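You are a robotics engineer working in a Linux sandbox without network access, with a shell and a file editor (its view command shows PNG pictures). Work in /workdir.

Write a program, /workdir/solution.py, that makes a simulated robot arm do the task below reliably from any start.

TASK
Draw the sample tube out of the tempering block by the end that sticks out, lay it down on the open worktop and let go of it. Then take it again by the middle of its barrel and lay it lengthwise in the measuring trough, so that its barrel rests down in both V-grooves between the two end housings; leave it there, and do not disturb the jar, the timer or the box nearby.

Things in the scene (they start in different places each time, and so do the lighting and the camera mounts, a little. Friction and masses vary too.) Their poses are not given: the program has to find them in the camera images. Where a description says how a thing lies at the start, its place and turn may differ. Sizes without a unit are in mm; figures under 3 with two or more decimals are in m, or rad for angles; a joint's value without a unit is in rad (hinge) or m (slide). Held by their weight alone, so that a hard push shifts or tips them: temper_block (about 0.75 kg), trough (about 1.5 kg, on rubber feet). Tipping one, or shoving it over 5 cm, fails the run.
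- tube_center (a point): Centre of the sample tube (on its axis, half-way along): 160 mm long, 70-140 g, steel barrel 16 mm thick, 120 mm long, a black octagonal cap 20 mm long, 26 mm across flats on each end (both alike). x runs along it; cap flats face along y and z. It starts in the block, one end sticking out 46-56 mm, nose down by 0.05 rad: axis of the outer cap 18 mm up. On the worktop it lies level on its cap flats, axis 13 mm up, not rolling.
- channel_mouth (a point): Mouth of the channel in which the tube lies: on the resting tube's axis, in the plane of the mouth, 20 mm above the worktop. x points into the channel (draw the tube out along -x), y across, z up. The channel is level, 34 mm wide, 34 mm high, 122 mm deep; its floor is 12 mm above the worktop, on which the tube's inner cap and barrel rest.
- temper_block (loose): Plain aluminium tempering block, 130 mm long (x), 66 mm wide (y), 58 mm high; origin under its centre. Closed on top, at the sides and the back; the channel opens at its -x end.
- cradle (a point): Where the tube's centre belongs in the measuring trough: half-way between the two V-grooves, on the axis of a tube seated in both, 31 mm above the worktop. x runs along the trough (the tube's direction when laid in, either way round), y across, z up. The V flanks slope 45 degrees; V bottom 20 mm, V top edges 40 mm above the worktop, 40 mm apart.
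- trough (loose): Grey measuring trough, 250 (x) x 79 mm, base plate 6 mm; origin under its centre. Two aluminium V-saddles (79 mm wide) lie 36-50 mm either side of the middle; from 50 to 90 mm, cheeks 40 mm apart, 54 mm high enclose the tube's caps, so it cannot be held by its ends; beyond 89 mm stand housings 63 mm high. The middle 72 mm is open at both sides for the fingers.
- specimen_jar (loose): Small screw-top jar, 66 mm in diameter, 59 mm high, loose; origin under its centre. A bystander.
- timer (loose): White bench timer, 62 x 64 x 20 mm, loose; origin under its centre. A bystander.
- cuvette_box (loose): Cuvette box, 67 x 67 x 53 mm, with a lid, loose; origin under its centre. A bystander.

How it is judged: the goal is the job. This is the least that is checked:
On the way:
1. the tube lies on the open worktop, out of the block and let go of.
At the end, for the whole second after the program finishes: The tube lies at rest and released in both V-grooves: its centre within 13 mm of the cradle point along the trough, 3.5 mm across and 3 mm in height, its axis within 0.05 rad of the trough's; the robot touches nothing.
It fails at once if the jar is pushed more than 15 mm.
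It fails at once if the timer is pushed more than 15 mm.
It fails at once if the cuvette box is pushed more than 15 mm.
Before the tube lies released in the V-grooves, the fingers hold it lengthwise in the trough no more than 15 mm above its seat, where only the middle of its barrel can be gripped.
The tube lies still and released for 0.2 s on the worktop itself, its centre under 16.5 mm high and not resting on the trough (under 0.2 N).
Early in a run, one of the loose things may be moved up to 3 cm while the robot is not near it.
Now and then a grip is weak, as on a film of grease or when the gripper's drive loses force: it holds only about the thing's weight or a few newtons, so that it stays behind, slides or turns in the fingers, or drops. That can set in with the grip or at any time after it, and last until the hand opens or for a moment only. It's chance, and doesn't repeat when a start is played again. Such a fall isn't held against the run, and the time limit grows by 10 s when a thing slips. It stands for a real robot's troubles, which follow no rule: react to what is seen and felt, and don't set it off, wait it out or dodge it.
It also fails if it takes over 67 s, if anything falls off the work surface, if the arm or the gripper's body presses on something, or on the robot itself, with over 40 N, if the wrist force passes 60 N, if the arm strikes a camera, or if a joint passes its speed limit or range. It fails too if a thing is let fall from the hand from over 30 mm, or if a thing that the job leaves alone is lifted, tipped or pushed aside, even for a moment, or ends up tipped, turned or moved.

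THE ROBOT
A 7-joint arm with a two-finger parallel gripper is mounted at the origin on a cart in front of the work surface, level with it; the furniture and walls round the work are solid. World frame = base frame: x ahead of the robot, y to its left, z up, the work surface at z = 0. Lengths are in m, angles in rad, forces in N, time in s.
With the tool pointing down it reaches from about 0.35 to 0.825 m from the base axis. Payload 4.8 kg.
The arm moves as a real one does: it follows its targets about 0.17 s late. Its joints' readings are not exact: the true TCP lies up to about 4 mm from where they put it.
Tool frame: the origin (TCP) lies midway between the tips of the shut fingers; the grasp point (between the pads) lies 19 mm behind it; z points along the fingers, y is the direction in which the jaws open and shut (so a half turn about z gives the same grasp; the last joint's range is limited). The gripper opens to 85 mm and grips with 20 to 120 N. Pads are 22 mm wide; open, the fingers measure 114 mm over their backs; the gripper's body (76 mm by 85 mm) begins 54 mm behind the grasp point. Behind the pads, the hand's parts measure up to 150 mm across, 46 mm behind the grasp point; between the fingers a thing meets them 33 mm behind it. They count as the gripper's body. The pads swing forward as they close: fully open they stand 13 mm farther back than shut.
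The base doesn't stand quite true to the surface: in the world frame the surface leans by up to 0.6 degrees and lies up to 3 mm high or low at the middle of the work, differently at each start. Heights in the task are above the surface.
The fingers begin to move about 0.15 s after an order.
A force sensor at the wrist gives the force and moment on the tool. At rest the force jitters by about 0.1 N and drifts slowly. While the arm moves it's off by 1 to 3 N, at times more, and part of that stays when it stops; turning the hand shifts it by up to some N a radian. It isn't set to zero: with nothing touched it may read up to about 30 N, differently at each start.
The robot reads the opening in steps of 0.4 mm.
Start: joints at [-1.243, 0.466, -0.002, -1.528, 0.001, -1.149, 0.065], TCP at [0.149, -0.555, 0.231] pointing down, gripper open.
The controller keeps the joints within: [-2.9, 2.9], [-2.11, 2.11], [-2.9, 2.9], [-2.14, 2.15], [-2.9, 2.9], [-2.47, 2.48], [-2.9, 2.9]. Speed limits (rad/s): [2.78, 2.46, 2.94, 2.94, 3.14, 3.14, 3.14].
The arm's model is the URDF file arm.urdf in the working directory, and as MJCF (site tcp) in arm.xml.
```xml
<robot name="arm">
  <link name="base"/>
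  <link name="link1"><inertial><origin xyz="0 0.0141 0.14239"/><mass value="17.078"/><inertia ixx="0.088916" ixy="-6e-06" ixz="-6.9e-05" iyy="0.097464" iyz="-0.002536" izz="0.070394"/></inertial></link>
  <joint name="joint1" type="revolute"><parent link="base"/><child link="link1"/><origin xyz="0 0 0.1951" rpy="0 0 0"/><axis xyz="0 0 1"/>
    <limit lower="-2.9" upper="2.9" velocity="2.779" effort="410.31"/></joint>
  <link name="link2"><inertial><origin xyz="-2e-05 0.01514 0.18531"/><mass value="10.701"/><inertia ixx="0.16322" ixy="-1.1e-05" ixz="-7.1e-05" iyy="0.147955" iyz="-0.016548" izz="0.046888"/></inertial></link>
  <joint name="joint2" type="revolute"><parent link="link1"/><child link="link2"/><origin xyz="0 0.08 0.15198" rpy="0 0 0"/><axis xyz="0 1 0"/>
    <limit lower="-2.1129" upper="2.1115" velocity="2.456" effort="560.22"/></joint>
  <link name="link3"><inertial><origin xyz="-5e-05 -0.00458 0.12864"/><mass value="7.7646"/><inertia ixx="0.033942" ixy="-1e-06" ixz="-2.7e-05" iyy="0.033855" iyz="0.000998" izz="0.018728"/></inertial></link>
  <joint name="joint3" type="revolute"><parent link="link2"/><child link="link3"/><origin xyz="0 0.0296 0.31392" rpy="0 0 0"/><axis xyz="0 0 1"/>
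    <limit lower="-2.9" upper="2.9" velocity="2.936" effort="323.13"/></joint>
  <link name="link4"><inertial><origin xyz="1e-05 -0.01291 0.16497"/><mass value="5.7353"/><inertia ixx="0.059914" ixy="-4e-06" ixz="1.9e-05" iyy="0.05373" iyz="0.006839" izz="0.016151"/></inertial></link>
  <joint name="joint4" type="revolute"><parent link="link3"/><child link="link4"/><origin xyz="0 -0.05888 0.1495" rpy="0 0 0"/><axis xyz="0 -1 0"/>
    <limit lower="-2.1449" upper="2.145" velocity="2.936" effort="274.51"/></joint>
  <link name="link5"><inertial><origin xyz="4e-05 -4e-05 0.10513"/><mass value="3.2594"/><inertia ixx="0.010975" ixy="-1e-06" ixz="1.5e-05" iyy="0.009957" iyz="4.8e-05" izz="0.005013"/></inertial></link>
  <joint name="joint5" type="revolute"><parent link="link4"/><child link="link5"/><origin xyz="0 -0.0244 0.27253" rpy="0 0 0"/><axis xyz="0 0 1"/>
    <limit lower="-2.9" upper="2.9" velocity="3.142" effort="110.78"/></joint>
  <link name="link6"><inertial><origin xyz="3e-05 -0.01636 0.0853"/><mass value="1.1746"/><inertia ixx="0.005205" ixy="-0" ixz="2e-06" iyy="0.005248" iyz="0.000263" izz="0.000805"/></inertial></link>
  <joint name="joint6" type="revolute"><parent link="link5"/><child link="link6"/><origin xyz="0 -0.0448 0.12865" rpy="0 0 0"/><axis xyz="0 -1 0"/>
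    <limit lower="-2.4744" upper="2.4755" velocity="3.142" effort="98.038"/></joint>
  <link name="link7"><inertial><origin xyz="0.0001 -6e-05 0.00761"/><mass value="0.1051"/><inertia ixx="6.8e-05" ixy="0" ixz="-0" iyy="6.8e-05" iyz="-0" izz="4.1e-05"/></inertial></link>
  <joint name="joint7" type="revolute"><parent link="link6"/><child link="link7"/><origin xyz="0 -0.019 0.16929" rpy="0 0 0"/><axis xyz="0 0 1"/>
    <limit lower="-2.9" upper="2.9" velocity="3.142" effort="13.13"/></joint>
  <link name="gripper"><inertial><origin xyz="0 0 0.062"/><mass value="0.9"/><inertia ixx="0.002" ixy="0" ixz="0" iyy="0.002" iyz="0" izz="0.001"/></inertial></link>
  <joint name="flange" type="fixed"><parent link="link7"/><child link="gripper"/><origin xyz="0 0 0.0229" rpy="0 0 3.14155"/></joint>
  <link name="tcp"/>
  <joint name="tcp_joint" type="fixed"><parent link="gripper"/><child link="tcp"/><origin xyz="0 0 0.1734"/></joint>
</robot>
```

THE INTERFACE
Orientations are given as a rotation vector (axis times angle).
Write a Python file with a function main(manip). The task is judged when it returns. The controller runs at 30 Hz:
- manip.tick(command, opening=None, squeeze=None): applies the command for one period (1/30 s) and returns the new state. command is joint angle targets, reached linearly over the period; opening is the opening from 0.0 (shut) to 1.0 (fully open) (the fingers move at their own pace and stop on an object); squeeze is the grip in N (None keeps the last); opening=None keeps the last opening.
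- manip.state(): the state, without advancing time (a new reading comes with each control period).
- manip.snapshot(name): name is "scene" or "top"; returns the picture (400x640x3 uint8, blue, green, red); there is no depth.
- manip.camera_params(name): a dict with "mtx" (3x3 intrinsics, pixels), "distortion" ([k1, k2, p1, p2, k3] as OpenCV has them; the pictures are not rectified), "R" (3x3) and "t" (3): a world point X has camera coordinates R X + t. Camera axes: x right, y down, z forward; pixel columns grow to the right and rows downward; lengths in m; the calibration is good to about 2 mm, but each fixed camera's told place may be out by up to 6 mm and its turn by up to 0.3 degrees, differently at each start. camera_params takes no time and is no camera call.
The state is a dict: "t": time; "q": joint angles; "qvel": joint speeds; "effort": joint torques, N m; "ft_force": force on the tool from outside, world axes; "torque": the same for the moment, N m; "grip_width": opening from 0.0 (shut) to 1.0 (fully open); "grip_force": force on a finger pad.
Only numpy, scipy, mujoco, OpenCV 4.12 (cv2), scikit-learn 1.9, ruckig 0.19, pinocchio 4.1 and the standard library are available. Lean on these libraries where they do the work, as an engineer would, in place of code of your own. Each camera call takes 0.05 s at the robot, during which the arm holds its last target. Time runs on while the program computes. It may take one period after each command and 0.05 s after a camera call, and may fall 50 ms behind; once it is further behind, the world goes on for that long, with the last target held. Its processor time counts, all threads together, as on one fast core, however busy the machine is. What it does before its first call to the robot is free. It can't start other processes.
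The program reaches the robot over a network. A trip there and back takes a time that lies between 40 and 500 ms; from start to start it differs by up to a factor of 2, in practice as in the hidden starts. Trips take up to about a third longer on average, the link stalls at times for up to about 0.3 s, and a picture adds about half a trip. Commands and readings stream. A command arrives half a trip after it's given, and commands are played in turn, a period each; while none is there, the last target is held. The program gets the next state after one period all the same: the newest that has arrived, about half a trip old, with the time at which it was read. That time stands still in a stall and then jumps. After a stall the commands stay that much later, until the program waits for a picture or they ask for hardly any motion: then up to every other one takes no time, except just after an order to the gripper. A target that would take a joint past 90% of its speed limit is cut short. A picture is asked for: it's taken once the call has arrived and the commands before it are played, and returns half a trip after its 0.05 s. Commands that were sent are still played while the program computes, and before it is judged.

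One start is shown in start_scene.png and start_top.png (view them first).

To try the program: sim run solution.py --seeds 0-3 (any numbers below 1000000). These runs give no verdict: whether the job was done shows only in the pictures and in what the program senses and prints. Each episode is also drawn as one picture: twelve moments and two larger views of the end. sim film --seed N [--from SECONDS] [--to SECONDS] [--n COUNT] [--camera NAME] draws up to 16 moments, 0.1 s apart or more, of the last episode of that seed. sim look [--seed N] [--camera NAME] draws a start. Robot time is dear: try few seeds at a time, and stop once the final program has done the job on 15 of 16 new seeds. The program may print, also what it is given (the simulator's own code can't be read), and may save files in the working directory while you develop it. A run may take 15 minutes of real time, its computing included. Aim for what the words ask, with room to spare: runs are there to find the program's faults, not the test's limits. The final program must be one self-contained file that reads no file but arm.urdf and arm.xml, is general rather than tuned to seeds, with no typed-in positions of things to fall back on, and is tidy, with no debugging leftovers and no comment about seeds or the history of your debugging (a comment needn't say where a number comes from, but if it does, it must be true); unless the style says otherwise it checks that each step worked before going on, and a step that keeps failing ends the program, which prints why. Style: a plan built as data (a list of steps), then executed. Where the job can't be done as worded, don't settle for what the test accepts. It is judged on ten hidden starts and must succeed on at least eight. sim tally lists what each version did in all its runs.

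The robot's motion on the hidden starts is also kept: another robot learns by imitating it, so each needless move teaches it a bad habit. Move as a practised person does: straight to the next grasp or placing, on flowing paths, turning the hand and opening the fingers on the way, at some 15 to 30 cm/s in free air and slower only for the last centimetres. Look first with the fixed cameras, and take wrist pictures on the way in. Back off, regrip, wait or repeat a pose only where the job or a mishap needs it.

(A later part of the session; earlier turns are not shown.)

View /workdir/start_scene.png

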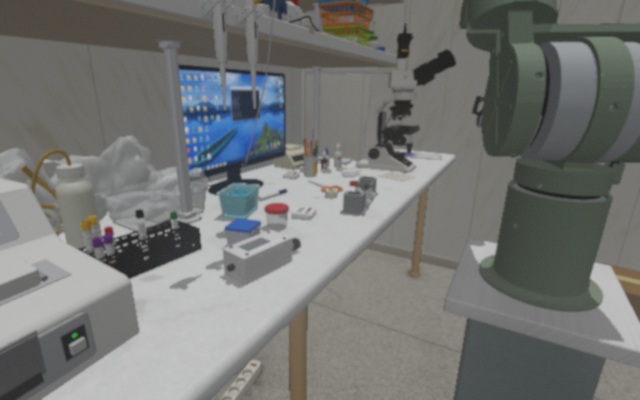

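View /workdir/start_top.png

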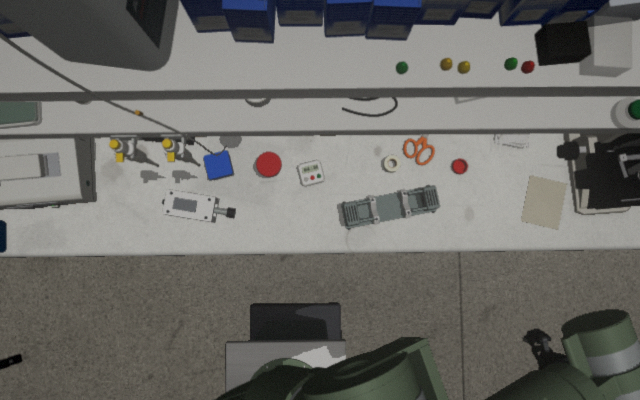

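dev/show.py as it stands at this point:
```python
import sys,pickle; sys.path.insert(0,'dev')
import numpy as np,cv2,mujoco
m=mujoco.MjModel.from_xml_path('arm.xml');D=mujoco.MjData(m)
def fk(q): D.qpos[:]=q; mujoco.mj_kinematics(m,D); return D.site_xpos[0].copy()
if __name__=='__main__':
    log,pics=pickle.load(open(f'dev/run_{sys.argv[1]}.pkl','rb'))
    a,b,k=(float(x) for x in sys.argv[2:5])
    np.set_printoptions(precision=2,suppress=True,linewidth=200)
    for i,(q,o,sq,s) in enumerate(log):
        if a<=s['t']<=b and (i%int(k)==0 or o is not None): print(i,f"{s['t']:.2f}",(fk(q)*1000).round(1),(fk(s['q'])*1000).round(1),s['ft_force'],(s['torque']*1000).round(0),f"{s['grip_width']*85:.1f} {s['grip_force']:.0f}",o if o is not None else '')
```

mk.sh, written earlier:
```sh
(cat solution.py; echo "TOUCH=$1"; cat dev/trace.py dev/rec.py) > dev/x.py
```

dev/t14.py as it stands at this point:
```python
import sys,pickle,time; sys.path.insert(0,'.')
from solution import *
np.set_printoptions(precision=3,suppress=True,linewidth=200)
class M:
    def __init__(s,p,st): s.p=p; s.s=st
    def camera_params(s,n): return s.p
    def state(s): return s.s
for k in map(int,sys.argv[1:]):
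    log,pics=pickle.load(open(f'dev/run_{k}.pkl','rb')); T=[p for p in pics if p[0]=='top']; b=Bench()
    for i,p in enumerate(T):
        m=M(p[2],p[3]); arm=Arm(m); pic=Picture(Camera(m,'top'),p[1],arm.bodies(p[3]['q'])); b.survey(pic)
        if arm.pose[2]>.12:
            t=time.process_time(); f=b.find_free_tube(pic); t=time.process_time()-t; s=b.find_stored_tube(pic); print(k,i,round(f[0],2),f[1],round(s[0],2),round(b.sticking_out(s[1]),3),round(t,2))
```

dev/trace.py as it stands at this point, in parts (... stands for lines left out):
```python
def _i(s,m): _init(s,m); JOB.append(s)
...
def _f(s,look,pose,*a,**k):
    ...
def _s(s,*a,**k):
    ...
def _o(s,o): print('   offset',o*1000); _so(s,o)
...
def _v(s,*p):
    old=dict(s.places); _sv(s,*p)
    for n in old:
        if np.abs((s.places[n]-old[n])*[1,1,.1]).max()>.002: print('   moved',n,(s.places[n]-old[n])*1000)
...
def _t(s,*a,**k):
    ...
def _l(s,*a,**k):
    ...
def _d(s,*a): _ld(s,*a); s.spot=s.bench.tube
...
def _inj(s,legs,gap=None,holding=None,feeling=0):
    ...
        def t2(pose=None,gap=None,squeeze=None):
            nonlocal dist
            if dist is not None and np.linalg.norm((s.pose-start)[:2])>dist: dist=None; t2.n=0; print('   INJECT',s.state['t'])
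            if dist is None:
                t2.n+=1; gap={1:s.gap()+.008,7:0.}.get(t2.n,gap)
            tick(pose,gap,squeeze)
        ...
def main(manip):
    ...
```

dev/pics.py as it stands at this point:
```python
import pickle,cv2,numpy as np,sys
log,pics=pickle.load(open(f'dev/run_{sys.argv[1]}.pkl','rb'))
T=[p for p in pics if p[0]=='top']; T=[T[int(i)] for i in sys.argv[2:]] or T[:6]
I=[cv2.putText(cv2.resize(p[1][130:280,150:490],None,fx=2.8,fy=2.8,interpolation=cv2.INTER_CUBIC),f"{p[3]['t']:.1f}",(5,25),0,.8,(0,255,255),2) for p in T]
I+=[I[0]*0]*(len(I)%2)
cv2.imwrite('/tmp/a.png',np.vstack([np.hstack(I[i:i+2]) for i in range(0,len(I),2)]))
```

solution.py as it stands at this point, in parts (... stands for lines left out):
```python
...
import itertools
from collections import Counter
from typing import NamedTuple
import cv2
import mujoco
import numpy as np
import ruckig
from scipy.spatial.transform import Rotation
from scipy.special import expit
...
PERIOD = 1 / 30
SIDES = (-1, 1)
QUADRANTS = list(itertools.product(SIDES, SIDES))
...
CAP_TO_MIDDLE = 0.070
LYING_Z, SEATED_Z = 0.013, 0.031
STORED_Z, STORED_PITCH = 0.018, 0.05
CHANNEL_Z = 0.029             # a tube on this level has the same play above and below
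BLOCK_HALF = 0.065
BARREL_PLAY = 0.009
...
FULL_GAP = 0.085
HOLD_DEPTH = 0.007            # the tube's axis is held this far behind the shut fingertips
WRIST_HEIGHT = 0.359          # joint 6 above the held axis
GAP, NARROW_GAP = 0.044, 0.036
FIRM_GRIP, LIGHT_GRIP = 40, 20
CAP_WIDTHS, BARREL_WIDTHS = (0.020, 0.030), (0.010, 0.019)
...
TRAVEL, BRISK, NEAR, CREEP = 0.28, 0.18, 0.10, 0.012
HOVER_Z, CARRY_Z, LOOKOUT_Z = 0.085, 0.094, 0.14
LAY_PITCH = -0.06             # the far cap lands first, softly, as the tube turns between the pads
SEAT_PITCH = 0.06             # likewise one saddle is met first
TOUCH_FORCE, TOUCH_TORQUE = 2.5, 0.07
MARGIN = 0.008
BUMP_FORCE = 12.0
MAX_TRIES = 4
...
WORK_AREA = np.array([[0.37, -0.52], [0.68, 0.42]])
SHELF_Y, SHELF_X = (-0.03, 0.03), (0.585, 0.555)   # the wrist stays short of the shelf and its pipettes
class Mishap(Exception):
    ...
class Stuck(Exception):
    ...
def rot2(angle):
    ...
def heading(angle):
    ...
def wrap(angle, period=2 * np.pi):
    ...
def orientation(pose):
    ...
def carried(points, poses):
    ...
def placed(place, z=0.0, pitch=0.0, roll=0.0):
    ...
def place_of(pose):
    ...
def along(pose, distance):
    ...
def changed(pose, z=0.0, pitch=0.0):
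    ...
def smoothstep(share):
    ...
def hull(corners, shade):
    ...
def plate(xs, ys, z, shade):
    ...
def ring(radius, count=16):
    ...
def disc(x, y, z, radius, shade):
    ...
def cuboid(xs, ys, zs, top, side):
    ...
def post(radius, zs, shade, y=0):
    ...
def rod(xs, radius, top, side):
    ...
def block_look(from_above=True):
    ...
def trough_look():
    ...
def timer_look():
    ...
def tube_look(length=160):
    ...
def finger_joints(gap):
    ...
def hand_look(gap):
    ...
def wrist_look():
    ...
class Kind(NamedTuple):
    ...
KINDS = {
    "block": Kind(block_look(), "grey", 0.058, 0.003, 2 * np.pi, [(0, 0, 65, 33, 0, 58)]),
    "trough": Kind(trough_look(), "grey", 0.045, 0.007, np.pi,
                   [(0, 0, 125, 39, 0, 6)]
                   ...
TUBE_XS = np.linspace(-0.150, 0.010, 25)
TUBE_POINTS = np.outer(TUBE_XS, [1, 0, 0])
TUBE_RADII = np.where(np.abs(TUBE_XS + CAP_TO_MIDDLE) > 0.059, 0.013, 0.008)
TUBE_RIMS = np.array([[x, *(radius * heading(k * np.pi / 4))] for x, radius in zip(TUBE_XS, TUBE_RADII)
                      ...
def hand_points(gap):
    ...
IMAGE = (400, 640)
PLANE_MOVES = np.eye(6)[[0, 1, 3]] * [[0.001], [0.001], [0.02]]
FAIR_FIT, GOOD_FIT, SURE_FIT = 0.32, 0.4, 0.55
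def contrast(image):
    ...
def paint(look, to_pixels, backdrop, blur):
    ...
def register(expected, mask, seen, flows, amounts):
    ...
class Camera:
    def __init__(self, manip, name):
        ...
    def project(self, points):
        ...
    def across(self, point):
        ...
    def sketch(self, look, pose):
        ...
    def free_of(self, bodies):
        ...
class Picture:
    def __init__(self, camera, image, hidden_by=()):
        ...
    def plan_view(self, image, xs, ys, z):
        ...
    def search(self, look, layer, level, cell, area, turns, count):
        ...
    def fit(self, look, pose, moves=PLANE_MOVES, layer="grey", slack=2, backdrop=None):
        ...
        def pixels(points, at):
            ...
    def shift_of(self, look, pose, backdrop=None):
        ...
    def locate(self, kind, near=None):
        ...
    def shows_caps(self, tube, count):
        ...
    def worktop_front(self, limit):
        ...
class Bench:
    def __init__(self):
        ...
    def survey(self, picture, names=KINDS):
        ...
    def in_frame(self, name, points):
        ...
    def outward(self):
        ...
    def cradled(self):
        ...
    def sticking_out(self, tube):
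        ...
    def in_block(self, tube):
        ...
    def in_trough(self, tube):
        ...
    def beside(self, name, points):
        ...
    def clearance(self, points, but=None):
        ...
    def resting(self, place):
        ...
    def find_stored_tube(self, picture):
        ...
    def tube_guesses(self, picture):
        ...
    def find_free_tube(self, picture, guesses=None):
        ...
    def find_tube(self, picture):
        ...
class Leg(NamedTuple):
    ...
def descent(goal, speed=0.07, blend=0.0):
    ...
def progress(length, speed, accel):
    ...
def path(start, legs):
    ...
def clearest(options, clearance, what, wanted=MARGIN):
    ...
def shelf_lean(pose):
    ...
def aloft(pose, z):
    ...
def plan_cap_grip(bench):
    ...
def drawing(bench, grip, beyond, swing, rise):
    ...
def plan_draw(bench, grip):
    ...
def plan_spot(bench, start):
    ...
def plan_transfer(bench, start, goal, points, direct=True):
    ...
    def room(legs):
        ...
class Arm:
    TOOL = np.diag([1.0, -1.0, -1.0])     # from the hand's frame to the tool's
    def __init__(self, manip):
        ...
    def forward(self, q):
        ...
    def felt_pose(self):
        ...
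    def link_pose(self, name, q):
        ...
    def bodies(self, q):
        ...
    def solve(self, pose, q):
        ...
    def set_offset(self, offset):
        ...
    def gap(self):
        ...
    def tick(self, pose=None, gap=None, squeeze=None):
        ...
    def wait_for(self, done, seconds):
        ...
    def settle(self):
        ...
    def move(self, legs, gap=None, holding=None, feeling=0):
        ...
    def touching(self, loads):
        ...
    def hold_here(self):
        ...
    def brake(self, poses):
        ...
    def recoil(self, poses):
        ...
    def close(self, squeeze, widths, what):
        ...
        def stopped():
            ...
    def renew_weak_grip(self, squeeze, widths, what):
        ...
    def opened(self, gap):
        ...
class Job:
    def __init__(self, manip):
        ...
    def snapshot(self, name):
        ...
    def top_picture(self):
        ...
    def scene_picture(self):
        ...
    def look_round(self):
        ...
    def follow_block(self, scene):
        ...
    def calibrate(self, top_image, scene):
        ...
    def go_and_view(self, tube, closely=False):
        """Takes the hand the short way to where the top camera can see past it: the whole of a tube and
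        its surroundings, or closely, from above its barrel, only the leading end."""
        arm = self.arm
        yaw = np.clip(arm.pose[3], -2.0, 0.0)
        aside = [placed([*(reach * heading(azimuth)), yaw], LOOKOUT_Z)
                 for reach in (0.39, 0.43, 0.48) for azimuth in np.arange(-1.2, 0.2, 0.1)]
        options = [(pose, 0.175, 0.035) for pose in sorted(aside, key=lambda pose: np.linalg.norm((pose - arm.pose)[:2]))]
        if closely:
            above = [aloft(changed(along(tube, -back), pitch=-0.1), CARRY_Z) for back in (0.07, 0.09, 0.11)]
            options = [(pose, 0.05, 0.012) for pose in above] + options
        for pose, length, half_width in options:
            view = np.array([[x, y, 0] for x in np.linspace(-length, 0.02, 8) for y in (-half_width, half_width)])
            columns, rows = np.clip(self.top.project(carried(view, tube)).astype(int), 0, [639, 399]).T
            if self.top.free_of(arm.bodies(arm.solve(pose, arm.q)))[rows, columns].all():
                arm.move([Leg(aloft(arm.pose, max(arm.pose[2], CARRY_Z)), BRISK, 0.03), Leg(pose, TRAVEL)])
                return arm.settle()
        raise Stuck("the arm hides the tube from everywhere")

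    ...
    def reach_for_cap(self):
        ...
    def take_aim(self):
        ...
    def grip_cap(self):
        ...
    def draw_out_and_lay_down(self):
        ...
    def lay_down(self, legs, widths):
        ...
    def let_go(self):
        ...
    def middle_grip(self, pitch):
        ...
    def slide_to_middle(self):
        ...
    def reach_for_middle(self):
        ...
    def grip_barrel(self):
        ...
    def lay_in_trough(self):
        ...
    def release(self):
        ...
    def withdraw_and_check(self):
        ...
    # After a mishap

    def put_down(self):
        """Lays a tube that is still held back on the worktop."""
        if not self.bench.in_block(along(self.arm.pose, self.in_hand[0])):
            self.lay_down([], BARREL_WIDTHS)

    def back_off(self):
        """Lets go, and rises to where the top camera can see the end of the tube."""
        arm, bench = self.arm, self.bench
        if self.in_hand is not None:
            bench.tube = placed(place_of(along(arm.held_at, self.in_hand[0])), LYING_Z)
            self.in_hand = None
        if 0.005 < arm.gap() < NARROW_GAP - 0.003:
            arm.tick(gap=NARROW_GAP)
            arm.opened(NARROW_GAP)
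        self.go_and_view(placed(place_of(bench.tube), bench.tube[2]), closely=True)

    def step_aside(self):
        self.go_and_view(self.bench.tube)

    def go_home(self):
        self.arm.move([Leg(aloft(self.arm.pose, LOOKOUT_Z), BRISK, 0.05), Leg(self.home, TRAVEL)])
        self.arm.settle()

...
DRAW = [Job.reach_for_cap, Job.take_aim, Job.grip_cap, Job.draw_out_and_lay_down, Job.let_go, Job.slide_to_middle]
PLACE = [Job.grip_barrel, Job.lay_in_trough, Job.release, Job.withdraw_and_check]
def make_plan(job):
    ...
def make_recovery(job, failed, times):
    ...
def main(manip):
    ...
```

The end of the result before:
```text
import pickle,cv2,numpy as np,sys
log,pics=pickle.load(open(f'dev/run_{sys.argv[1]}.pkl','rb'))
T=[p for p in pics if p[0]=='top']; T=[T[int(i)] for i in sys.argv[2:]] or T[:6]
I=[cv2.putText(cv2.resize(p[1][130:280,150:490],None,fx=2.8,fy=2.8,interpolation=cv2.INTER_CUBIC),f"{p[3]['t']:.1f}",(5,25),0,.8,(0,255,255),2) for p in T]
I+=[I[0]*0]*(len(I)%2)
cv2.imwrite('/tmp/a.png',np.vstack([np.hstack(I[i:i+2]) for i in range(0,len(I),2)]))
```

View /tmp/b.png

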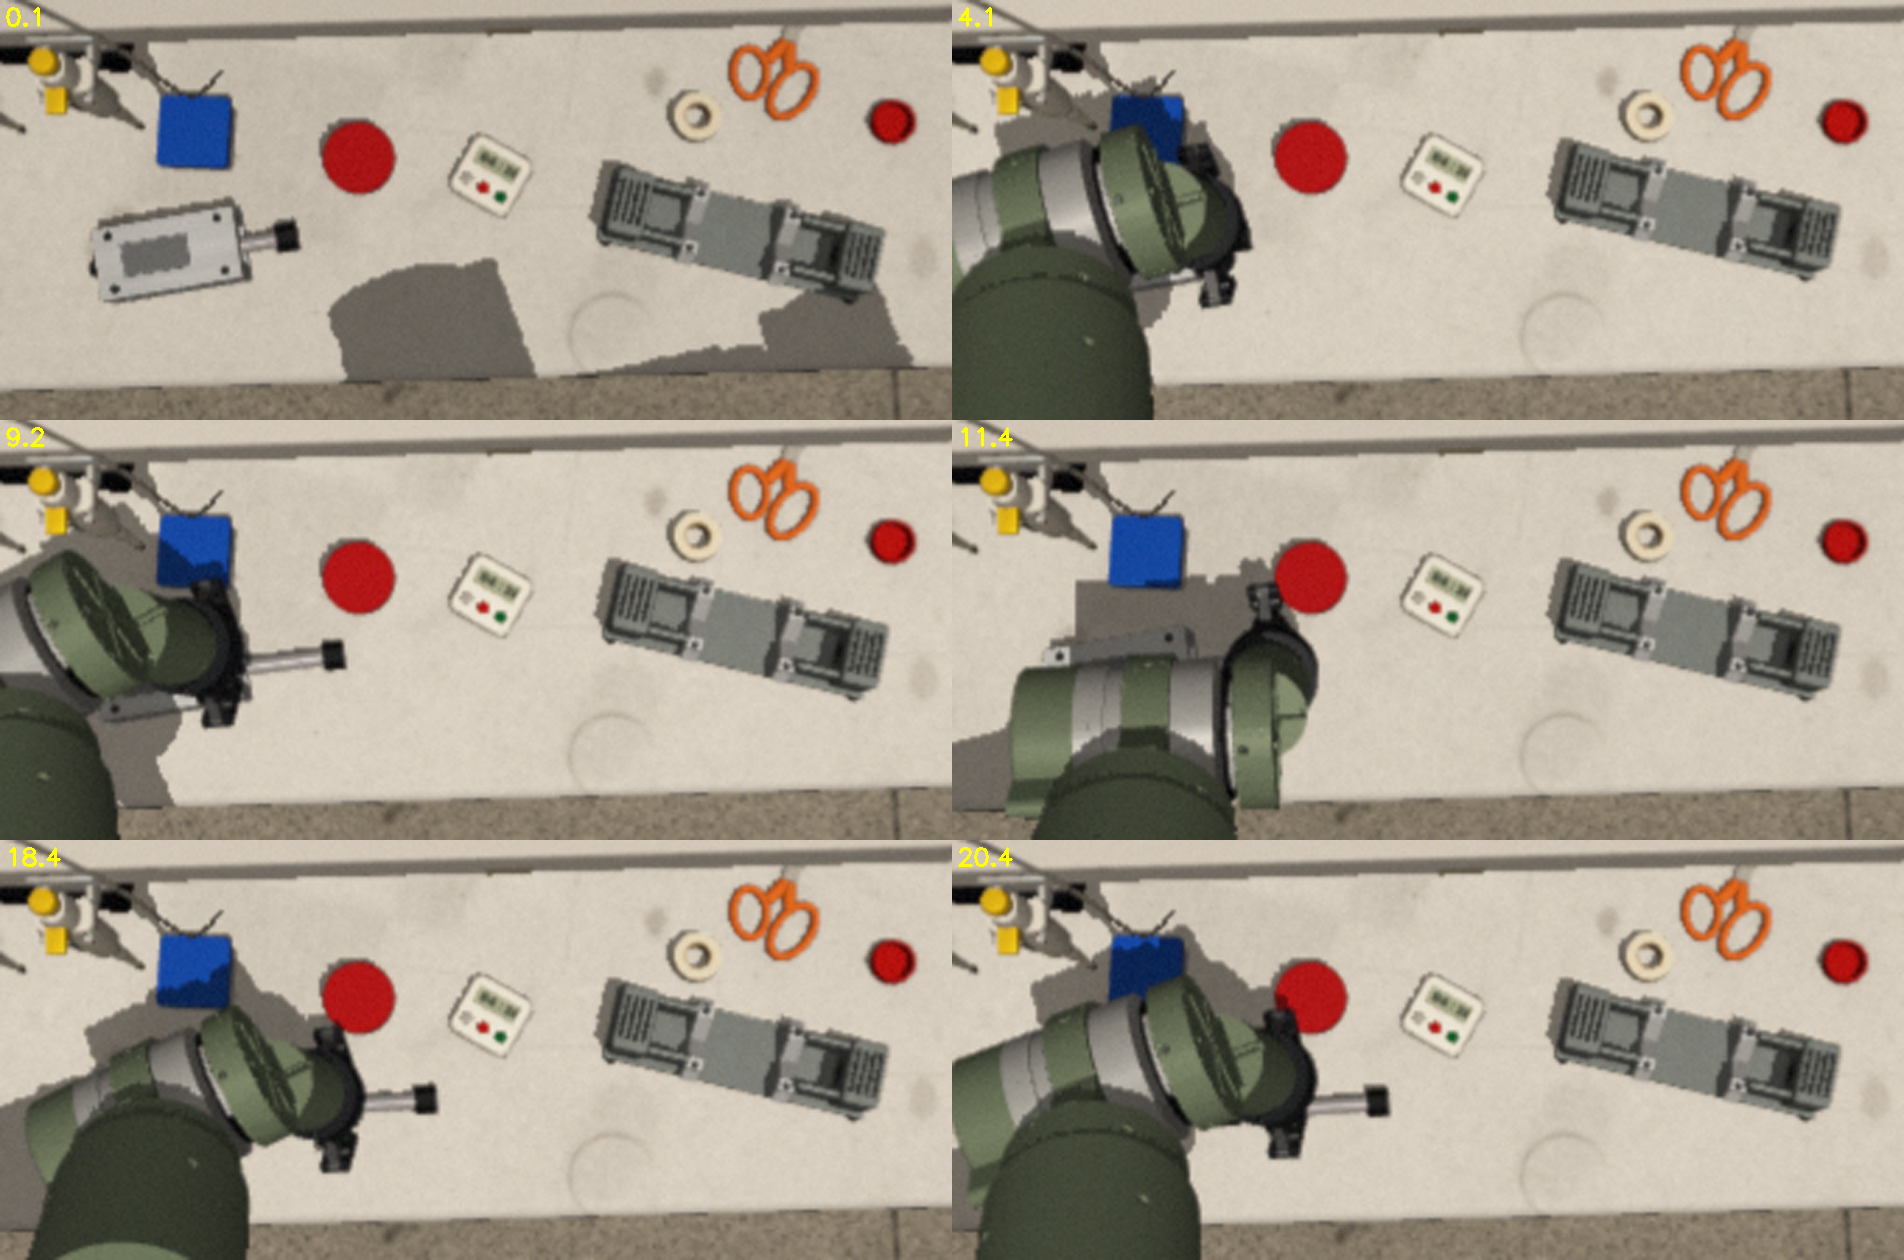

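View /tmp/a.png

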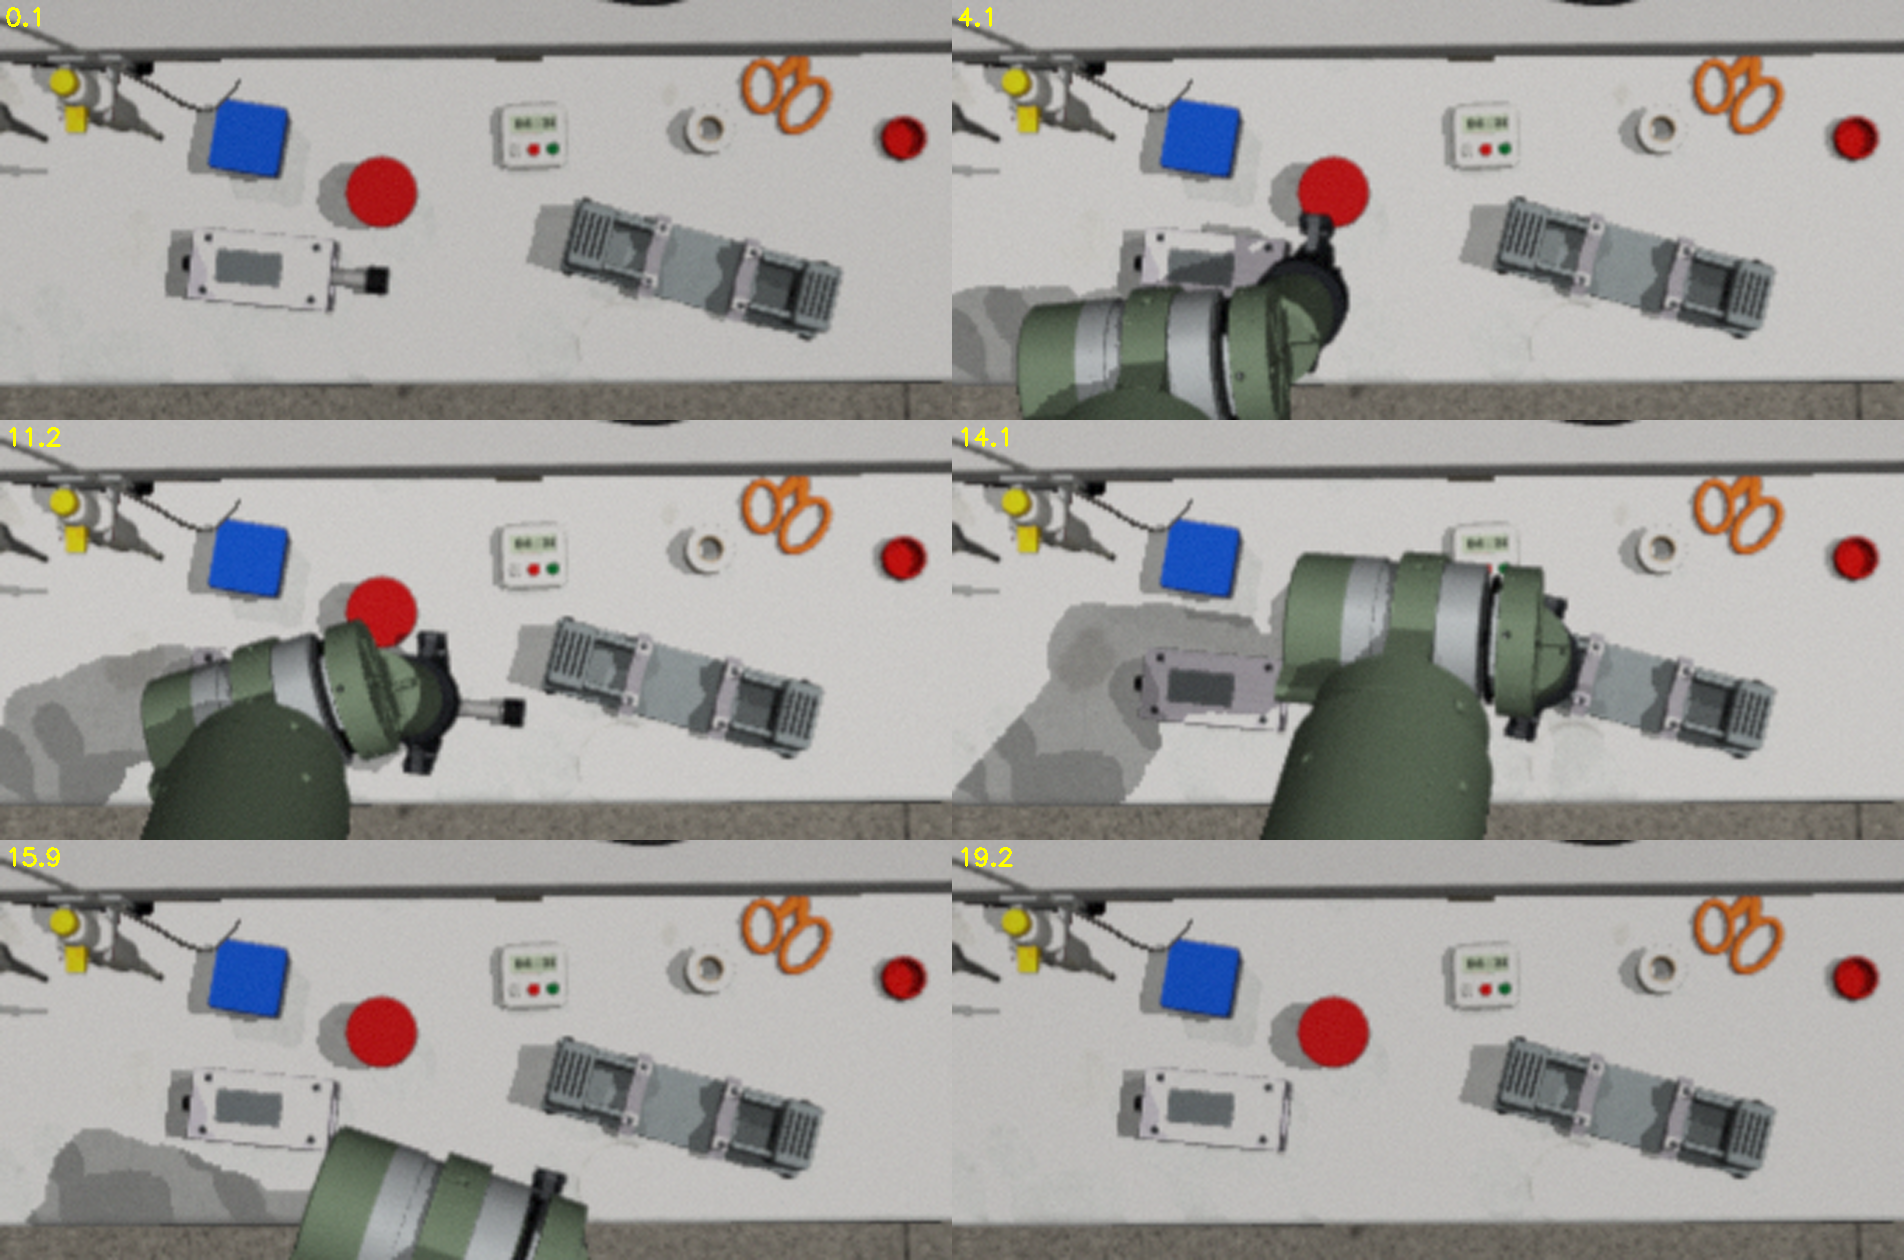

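```bash
cd /workdir && export OMP_NUM_THREADS=1 OPENBLAS_NUM_THREADS=1; python dev/show.py 11 18.0 20.4 2; sed -i 's/arm.pose\[2\]>.12/arm.pose[2]>.08/' dev/t14.py; python dev/t14.py 11; sim film --seed 33 --from 12.0 --to 13.5 --n 12 --camera scene
```

```text
486 18.01 [488.4  34.5   2.9] [487.6  34.2   2.5] [ 6.04  4.52 -2.6 ] [17. 95. 36.] 44.2 0 
488 18.07 [488.4  34.5   2.9] [487.9  34.3   2.5] [ 6.07  4.46 -2.75] [17. 91. 42.] 35.6 0 
490 18.14 [488.4  34.5   2.9] [487.9  34.3   2.5] [ 6.01  4.44 -2.68] [21. 97. 46.] 26.0 0 
492 18.21 [488.4  34.5   2.9] [487.9  34.3   2.5] [ 5.07  4.62 -2.01] [  8. 298.  25.] 16.0 1 
494 18.27 [488.4  34.5   2.9] [488.   34.3   2.5] [5.16 4.88 6.2 ] [-94. 223.  28.] 14.9 23 
496 18.47 [488.4  34.5   3. ] [488.   34.3   2.5] [ 5.9   4.39 -4.  ] [ 42. 110.  39.] 14.9 21 
498 18.53 [488.4  34.5   3.8] [488.   34.3   2.5] [ 5.88  4.41 -2.75] [  2. 106.  40.] 15.6 5 
500 18.60 [488.4  34.5   6.7] [488.   34.3   2.5] [ 5.87  4.34 -2.79] [-12. 109.  36.] 15.6 5 
502 18.67 [488.4  34.5  12.7] [488.   34.3   2.5] [ 5.87  4.38 -2.76] [ -8. 108.  42.] 15.6 5 
504 18.73 [488.4  34.2  21.8] [487.9  34.5   2.5] [ 5.69  4.52 -3.25] [-11. 110.  40.] 15.6 5 
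506 18.80 [488.6  32.5  33. ] [487.6  34.8   3.9] [ 6.23  4.93 -3.74] [45. 31. 50.] 15.6 4 0.2775602700096432
508 18.87 [489.1  28.1  44.9] [485.9  34.1   8.5] [ 5.5   4.78 -4.6 ] [28. 92. 49.] 15.6 4 
510 18.93 [490.   20.6  56.8] [485.8  33.9  16.7] [ 6.06  4.47 -5.38] [ 11. 162.  39.] 13.4 0 
512 19.00 [491.2  10.6  67.1] [487.   33.8  28.2] [ 5.37  4.08 -2.52] [ 62. 108.  41.] 11.1 0 0.0
514 19.07 [492.2   1.4  73.3] [489.3  31.5  41.5] [ 6.39  4.98 -4.03] [ 71. 105.  38.] 21.2 0 
516 19.13 [493.   -4.9  76.5] [492.   26.   54.9] [ 4.57  5.56 -1.12] [ 54. 113.  47.] 23.4 0 
518 19.20 [493.3  -7.6  77.5] [494.5  17.7  66.7] [ 4.55  3.57 -2.49] [ 24. 106.  43.] 20.0 0 
520 19.27 [493.3  -7.6  77.4] [496.4   8.3  75.3] [ 6.84  3.08 -1.82] [-13. 108.  50.] 10.4 0 
522 19.33 [493.2  -7.6  76.9] [496.9   0.2  79.7] [ 6.13  3.5  -2.39] [-58. 119.  47.] 0.7 0 
524 19.40 [493.1  -7.6  76.2] [496.2  -4.7  80.5] [ 5.6   3.68 -2.78] [-41. 132.  44.] 0.0 0 
526 19.47 [493.   -7.6  75.5] [495.5  -6.7  79.8] [ 5.97  3.91 -2.13] [-24. 117.  48.] 0.0 0 
528 19.53 [492.9  -7.6  75.2] [494.8  -7.   78.5] [ 5.55  4.65 -2.68] [ 31. 116.  53.] 0.0 0 
530 19.60 [493.   -7.4  75.4] [493.9  -7.1  76.8] [ 5.84  5.   -2.79] [  5. 116.  54.] 0.0 0 
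532 19.67 [493.1  -5.7  77. ] [493.1  -7.2  75.4] [ 5.83  4.77 -2.87] [  5. 114.  53.] 0.0 0 
534 19.73 [493.3  -1.3  79.9] [492.6  -7.3  74.5] [ 5.94  4.75 -2.8 ] [ 10. 121.  46.] 0.0 0 
536 19.80 [493.8   5.5  82.6] [492.2  -7.4  74.3] [ 6.26  5.1  -2.74] [18. 59. 52.] 0.0 0 
538 19.87 [494.4  13.3  83.8] [490.   -7.3  75. ] [ 5.64  4.2  -2.91] [-25. 150.  44.] 0.0 0 
540 19.93 [494.9  20.5  83.9] [490.   -4.1  76.9] [ 6.22  3.77 -2.2 ] [-41. 122.  51.] 0.0 0 
542 20.00 [495.3  25.8  83.9] [492.    2.7  79.4] [ 6.03  4.26 -2.95] [-10. 100.  43.] 0.0 0 
544 20.07 [495.5  28.3  83.9] [494.6  10.8  81.6] [ 6.73  6.22 -2.47] [19. 80. 55.] 0.0 0 
546 20.13 [495.6  28.8  83.9] [495.9  18.5  83. ] [ 6.    5.14 -1.52] [35. 78. 59.] 0.0 0 
548 20.20 [495.6  28.8  83.9] [496.1  24.4  83.7] [ 6.41  5.16 -2.44] [53. 96. 47.] 0.0 0 
550 20.27 [495.6  28.8  83.9] [495.7  27.8  83.9] [ 6.38  4.82 -2.91] [ 45. 103.  42.] 0.0 0 
552 20.33 [495.6  28.8  83.9] [495.5  29.   83.9] [ 6.11  4.58 -2.69] [ 29. 102.  43.] 0.0 0 
11 0 0.0 None 0.88 0.05 0.55
11 1 0.0 None 0.0 0.149 0.6
11 2 0.0 None 0.92 0.093 0.59
11 3 0.0 None 0.0 0.057 0.58
11 5 0.0 None 0.0 0.147 0.46
11 6 0.84 [ 0.488 -0.027  0.013 -1.536  0.     0.   ] 0.0 0.113 0.14
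11 8 0.73 [ 0.51  -0.391  0.031 -1.829  0.     0.   ] 0.26 0.134 0.06
picture: /workdir/pics/part_2_33.png
```

View /workdir/pics/part_2_33.png

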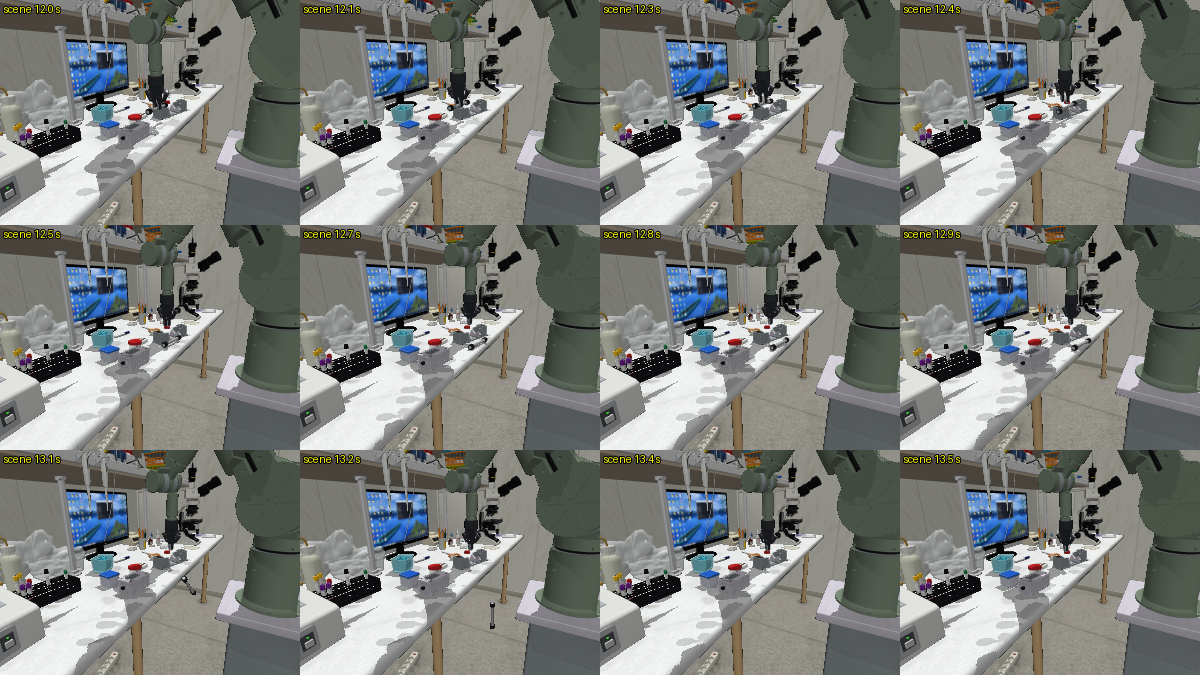

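```bash
cd /workdir && cat > /tmp/e.py <<'E'
exec(open('dev/ed.py').read())
R("for back in (0.07, 0.09, 0.11)]\n            options = [(pose, 0.05, 0.012)","for back in (0.08, 0.10, 0.12)]\n            options = [(pose, 0.065, 0.012)")
SEC("    def back_off(self):","    def step_aside",'''    def back_off(self):
        """Lets go, and rises to where the top camera can see the tube; one that fell far may have rolled."""
        arm, bench = self.arm, self.bench
        fell_far = self.in_hand is not None and arm.held_at[2] > 0.06
        if self.in_hand is not None:
            bench.tube = placed(place_of(along(arm.held_at, self.in_hand[0])), LYING_Z)
            self.in_hand = None
        if 0.005 < arm.gap() < NARROW_GAP - 0.003:
            arm.tick(gap=NARROW_GAP)
            arm.opened(NARROW_GAP)
        self.go_and_view(placed(place_of(bench.tube), bench.tube[2]), closely=not fell_far)

''')
W()
t=open('dev/trace.py').read()
t=t.replace("np.linalg.norm((s.pose-start)[:2])>dist:","(np.linalg.norm((s.pose-start)[:2])>dist if dist>0 else np.linalg.norm((s.pose-start)[:2])>.1 and s.pose[2]<-dist):")
t=t.replace("if np.abs((s.places[n]-old[n])*[1,1,.1]).max()>.002","if np.abs((s.places[n]-old[n])*[1,1,.03]).max()>.002")
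open('dev/trace.py','w').write(t)
E
python /tmp/e.py; sh dev/mk.sh 0 "{BARREL_WIDTHS:-0.085}" && sim run dev/x.py --seeds 7; sh dev/mk.sh 0 "{BARREL_WIDTHS:0.03,CAP_WIDTHS:0.10}" && sim run dev/x.py --seeds 18
```

```text
seed 7: stopped at 12.89 s: the arm or the gripper's body pressed on something with over 40 N (arm wrist2 on can_tube_c2) (12.89 s, 0.35 s of it while the program computed)
  peaks (forces smoothed over 0.04 s; joint_speed as a share of its limit): {'wrist_N': 4.87, 'joint_speed': 0.41}
  printed:
       shift 0.76 [ 3.8 -1.3]
       fit calibrate 0.62 [-0.3  1.4  0.   0. ]
       shift 0.80 [ 1.1 -2.6]
       offset [-0.2 -1.8  0.8]
       moved trough [-14.   -7.4   0.9]
       touch t=11.7 cmd 18.5
    saved 13
seed 7 drawn, picture: /workdir/pics/film_15_7.png
1 run
seed 18: ran (30.94 s, 0.71 s of it while the program computed)
  peaks (forces smoothed over 0.04 s; joint_speed as a share of its limit): {'wrist_N': 9.81, 'joint_speed': 0.44}
  printed:
       shift 0.72 [ 7.2 -0.6]
       fit calibrate 0.62 [2.8 4.9 0.  0. ]
       shift 0.79 [ 0.7 -2.6]
       offset [-3.1 -5.1  0.9]
       moved trough [ 3.3 29.5  0.1]
       INJECT 7.4
    draw_out_and_lay_down: the tube slipped out of the fingers
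       free tube 0.92 [  433.5   -27.1    13.8 -1714.9    79.8     0. ] [364.5  15.1]
       touch t=15.0 cmd 22.8
       fit grip_barrel 0.93 [ 1.7 -0.2  0.   0. ]
       offset [-4.8 -4.9  0.9]
       INJECT 17.525
    lay_in_trough: the tube slipped out of the fingers
       free tube 0.89 [  488.1  -103.     13.  -1701.9     0.      0. ] [282.2 -27.6]
       fit grip_barrel 0.92 [-0.4  0.6  0.   0. ]
       offset [-4.3 -4.9  0.9]
       touch t=27.1 cmd 34.8
       free tube 0.75 [  518.8  -388.6    31.  -1435.      0.      0. ] [-2.4  0.9]
    The tube lies in the V-grooves.
       end t=29.5
       WEAK 17.8-17.9
    saved 14
seed 18 drawn, picture: /workdir/pics/film_16_18.png
1 run
```

```bash
cd /workdir && python dev/show.py 13 12.0 13 2; python - <<'E'
import sys,pickle; sys.path.insert(0,'.')
from solution import *
np.set_printoptions(precision=3,suppress=True,linewidth=200)
log,pics=pickle.load(open('dev/run_13.pkl','rb'))
class M:
    def state(s): return log[-1][3]
a=Arm(M())
for l in log[-8:]: print(l[3]['t'],l[3]['q'],l[3]['effort'])
for n in ('link5','link6','link7'): print(n,a.link_pose(n,log[-1][3]['q']))
print(a.pose)
E
```

View /workdir/pics/film_15_7.png

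```text
326 12.11 [514.8   9.   12.4] [514.8   9.   12.3] [ 2.87 -9.34  1.01] [-147.  -87.  -17.] 31.6 0 
328 12.18 [514.8   9.   12.4] [514.8   9.   12.3] [ 2.74 -9.45  0.85] [-152.  -83.  -11.] 41.2 0 
330 12.24 [514.8   9.3  12.4] [514.8   9.   12.3] [ 2.83 -9.4   0.86] [-150.  -80.   -9.] 43.8 0 
332 12.31 [515.2  10.9  12.3] [514.8   9.   12.3] [ 2.92 -9.38  0.86] [-153.  -89.   -4.] 44.2 0 
334 12.38 [516.2  15.2  11.9] [514.8   9.   12.3] [ 2.83 -9.37  0.89] [-151.  -84.  -12.] 44.2 0 
336 12.44 [518.   22.5  11.3] [514.8   9.   12.3] [ 2.68 -9.44  0.78] [-142.  -80.   -4.] 44.2 0 
338 12.51 [520.4  32.5  10.5] [514.8   9.   12.2] [  2.6  -10.01   0.94] [-192.  -86.  -10.] 44.2 0 
340 12.57 [523.1  43.7   9.6] [514.3  10.8  11.5] [  2.83 -10.87   0.81] [-203.  -93.  -14.] 44.2 0 
342 12.64 [525.8  54.9   8.7] [513.9  15.8  10.5] [ 2.63 -9.69  0.05] [-199.  -46.  -14.] 44.2 0 
344 12.71 [528.2  64.6   7.9] [515.9  24.3  10.1] [ 1.06 -9.59  1.02] [-190.  -53.  -19.] 44.2 0 
346 12.78 [529.8  71.5   7.3] [520.3  35.7   9.7] [ 2.54 -9.77  1.17] [-167.  -90.   -5.] 44.2 0 
348 12.84 [530.8  75.5   7. ] [524.4  48.5   8.7] [ 2.45 -8.06  1.69] [-125. -100.  -10.] 44.2 0 
12.6083 [ 0.169  0.693 -0.    -1.868 -0.172 -0.633  2.124] [ 57.952 -20.678   9.653  55.55   -1.382  -7.482   0.812]
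12.6417 [ 0.175  0.695 -0.    -1.866 -0.172 -0.636  2.129] [ 55.822 -18.944   9.717  60.909   1.004  -6.533   0.816]
12.675 [ 0.182  0.697 -0.    -1.862 -0.172 -0.64   2.135] [ 51.351 -19.257   9.737  61.372   3.848  -5.888   0.803]
12.7083 [ 0.191  0.7   -0.    -1.856 -0.172 -0.643  2.142] [ 45.241 -21.689   9.817  58.365   7.097  -5.929   0.798]
12.7417 [ 0.201  0.703 -0.    -1.849 -0.172 -0.647  2.149] [ 38.235 -26.029   9.799  53.507   9.148  -6.159   0.793]
12.775 [ 0.211  0.707 -0.    -1.841 -0.17  -0.651  2.156] [ 30.874 -32.152   9.868  48.203   8.376  -6.321   0.774]
12.8083 [ 0.221  0.711 -0.    -1.832 -0.167 -0.655  2.163] [ 23.417 -39.779   9.494  43.433   7.028  -6.308   0.732]
12.8417 [ 0.232  0.716  0.    -1.824 -0.164 -0.658  2.17 ] [ 16.473 -48.663   7.402  39.544   6.288  -6.242   0.723]
link5 [ 0.44   0.131  0.472 -2.711  0.593 -3.03 ]
link6 [ 0.527  0.106  0.37  -2.78  -0.063 -3.049]
link7 [0.529 0.07  0.204 1.336 0.112 3.141]
[ 0.525  0.049  0.016 -1.806 -0.112  0.   ]
```

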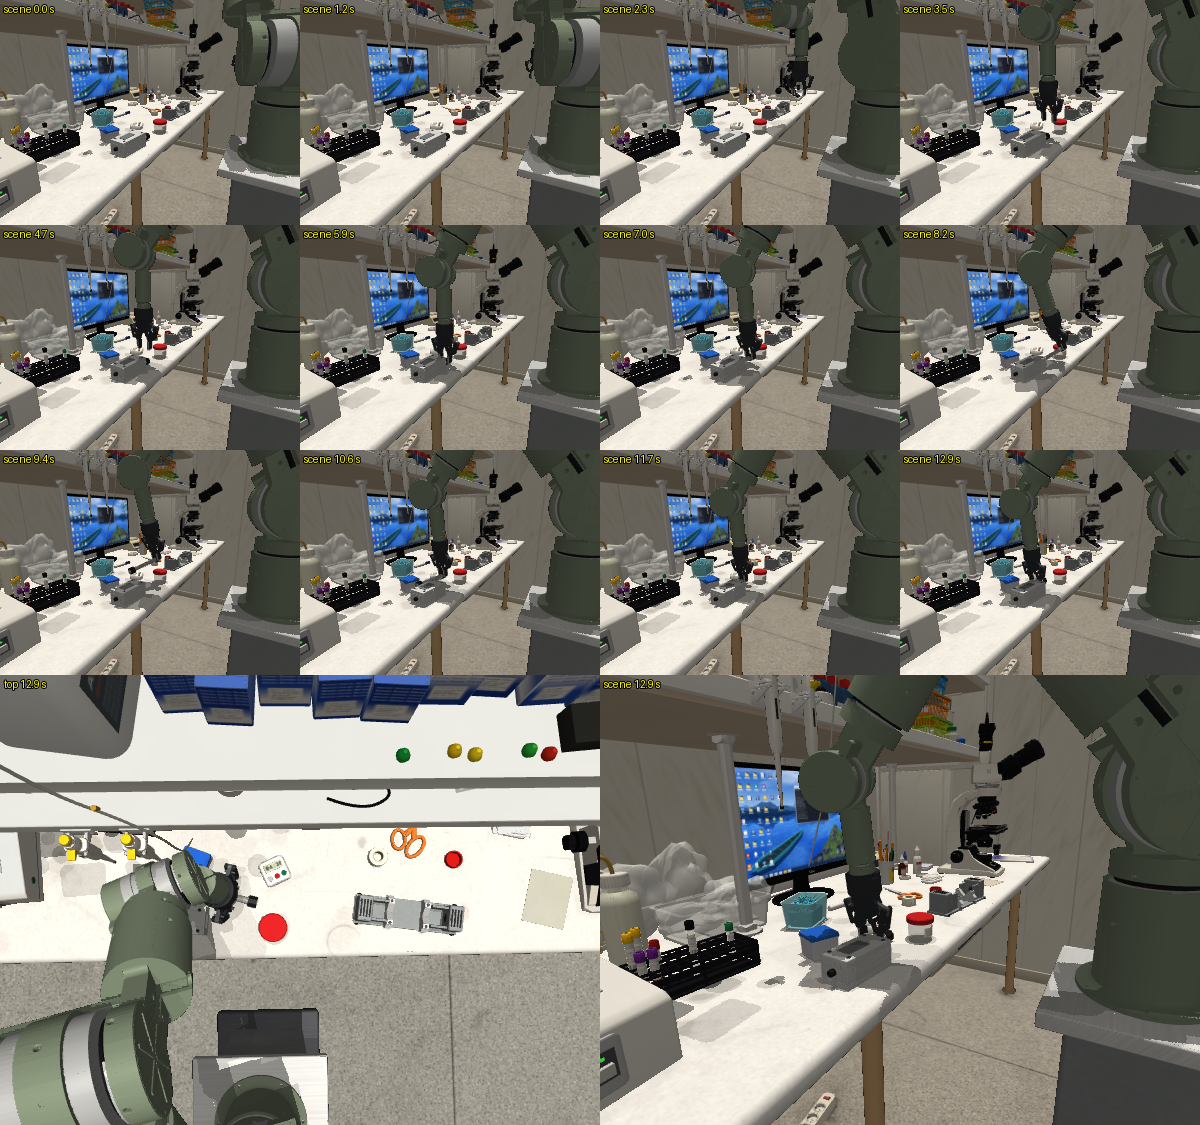

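```bash
cd /workdir && python - <<'E'
import pickle,cv2,numpy as np
log,pics=pickle.load(open('dev/run_13.pkl','rb'))
T=[p for p in pics if p[0]=='top'][0]; S=[p for p in pics if p[0]=='scene'][0]
def grid(im,x0,y0,x1,y1,k):
    o=cv2.resize(im[y0:y1,x0:x1],None,fx=k,fy=k,interpolation=cv2.INTER_CUBIC); o=cv2.convertScaleAbs(o,alpha=1.4)
    for x in range(x0,x1,20): cv2.line(o,((x-x0)*k,0),((x-x0)*k,8),(0,0,255),1); cv2.putText(o,str(x),((x-x0)*k,22),0,.45,(0,0,255),1)
    for y in range(y0,y1,20): cv2.line(o,(0,(y-y0)*k),(8,(y-y0)*k),(0,0,255),1); cv2.putText(o,str(y),(10,(y-y0)*k+5),0,.45,(0,0,255),1)
    return o
a=grid(T[1],0,40,260,240,4); b=grid(S[1],140,0,340,200,4)
cv2.imwrite('/tmp/a.png',np.hstack([a,b]))
E
```

View /tmp/a.png

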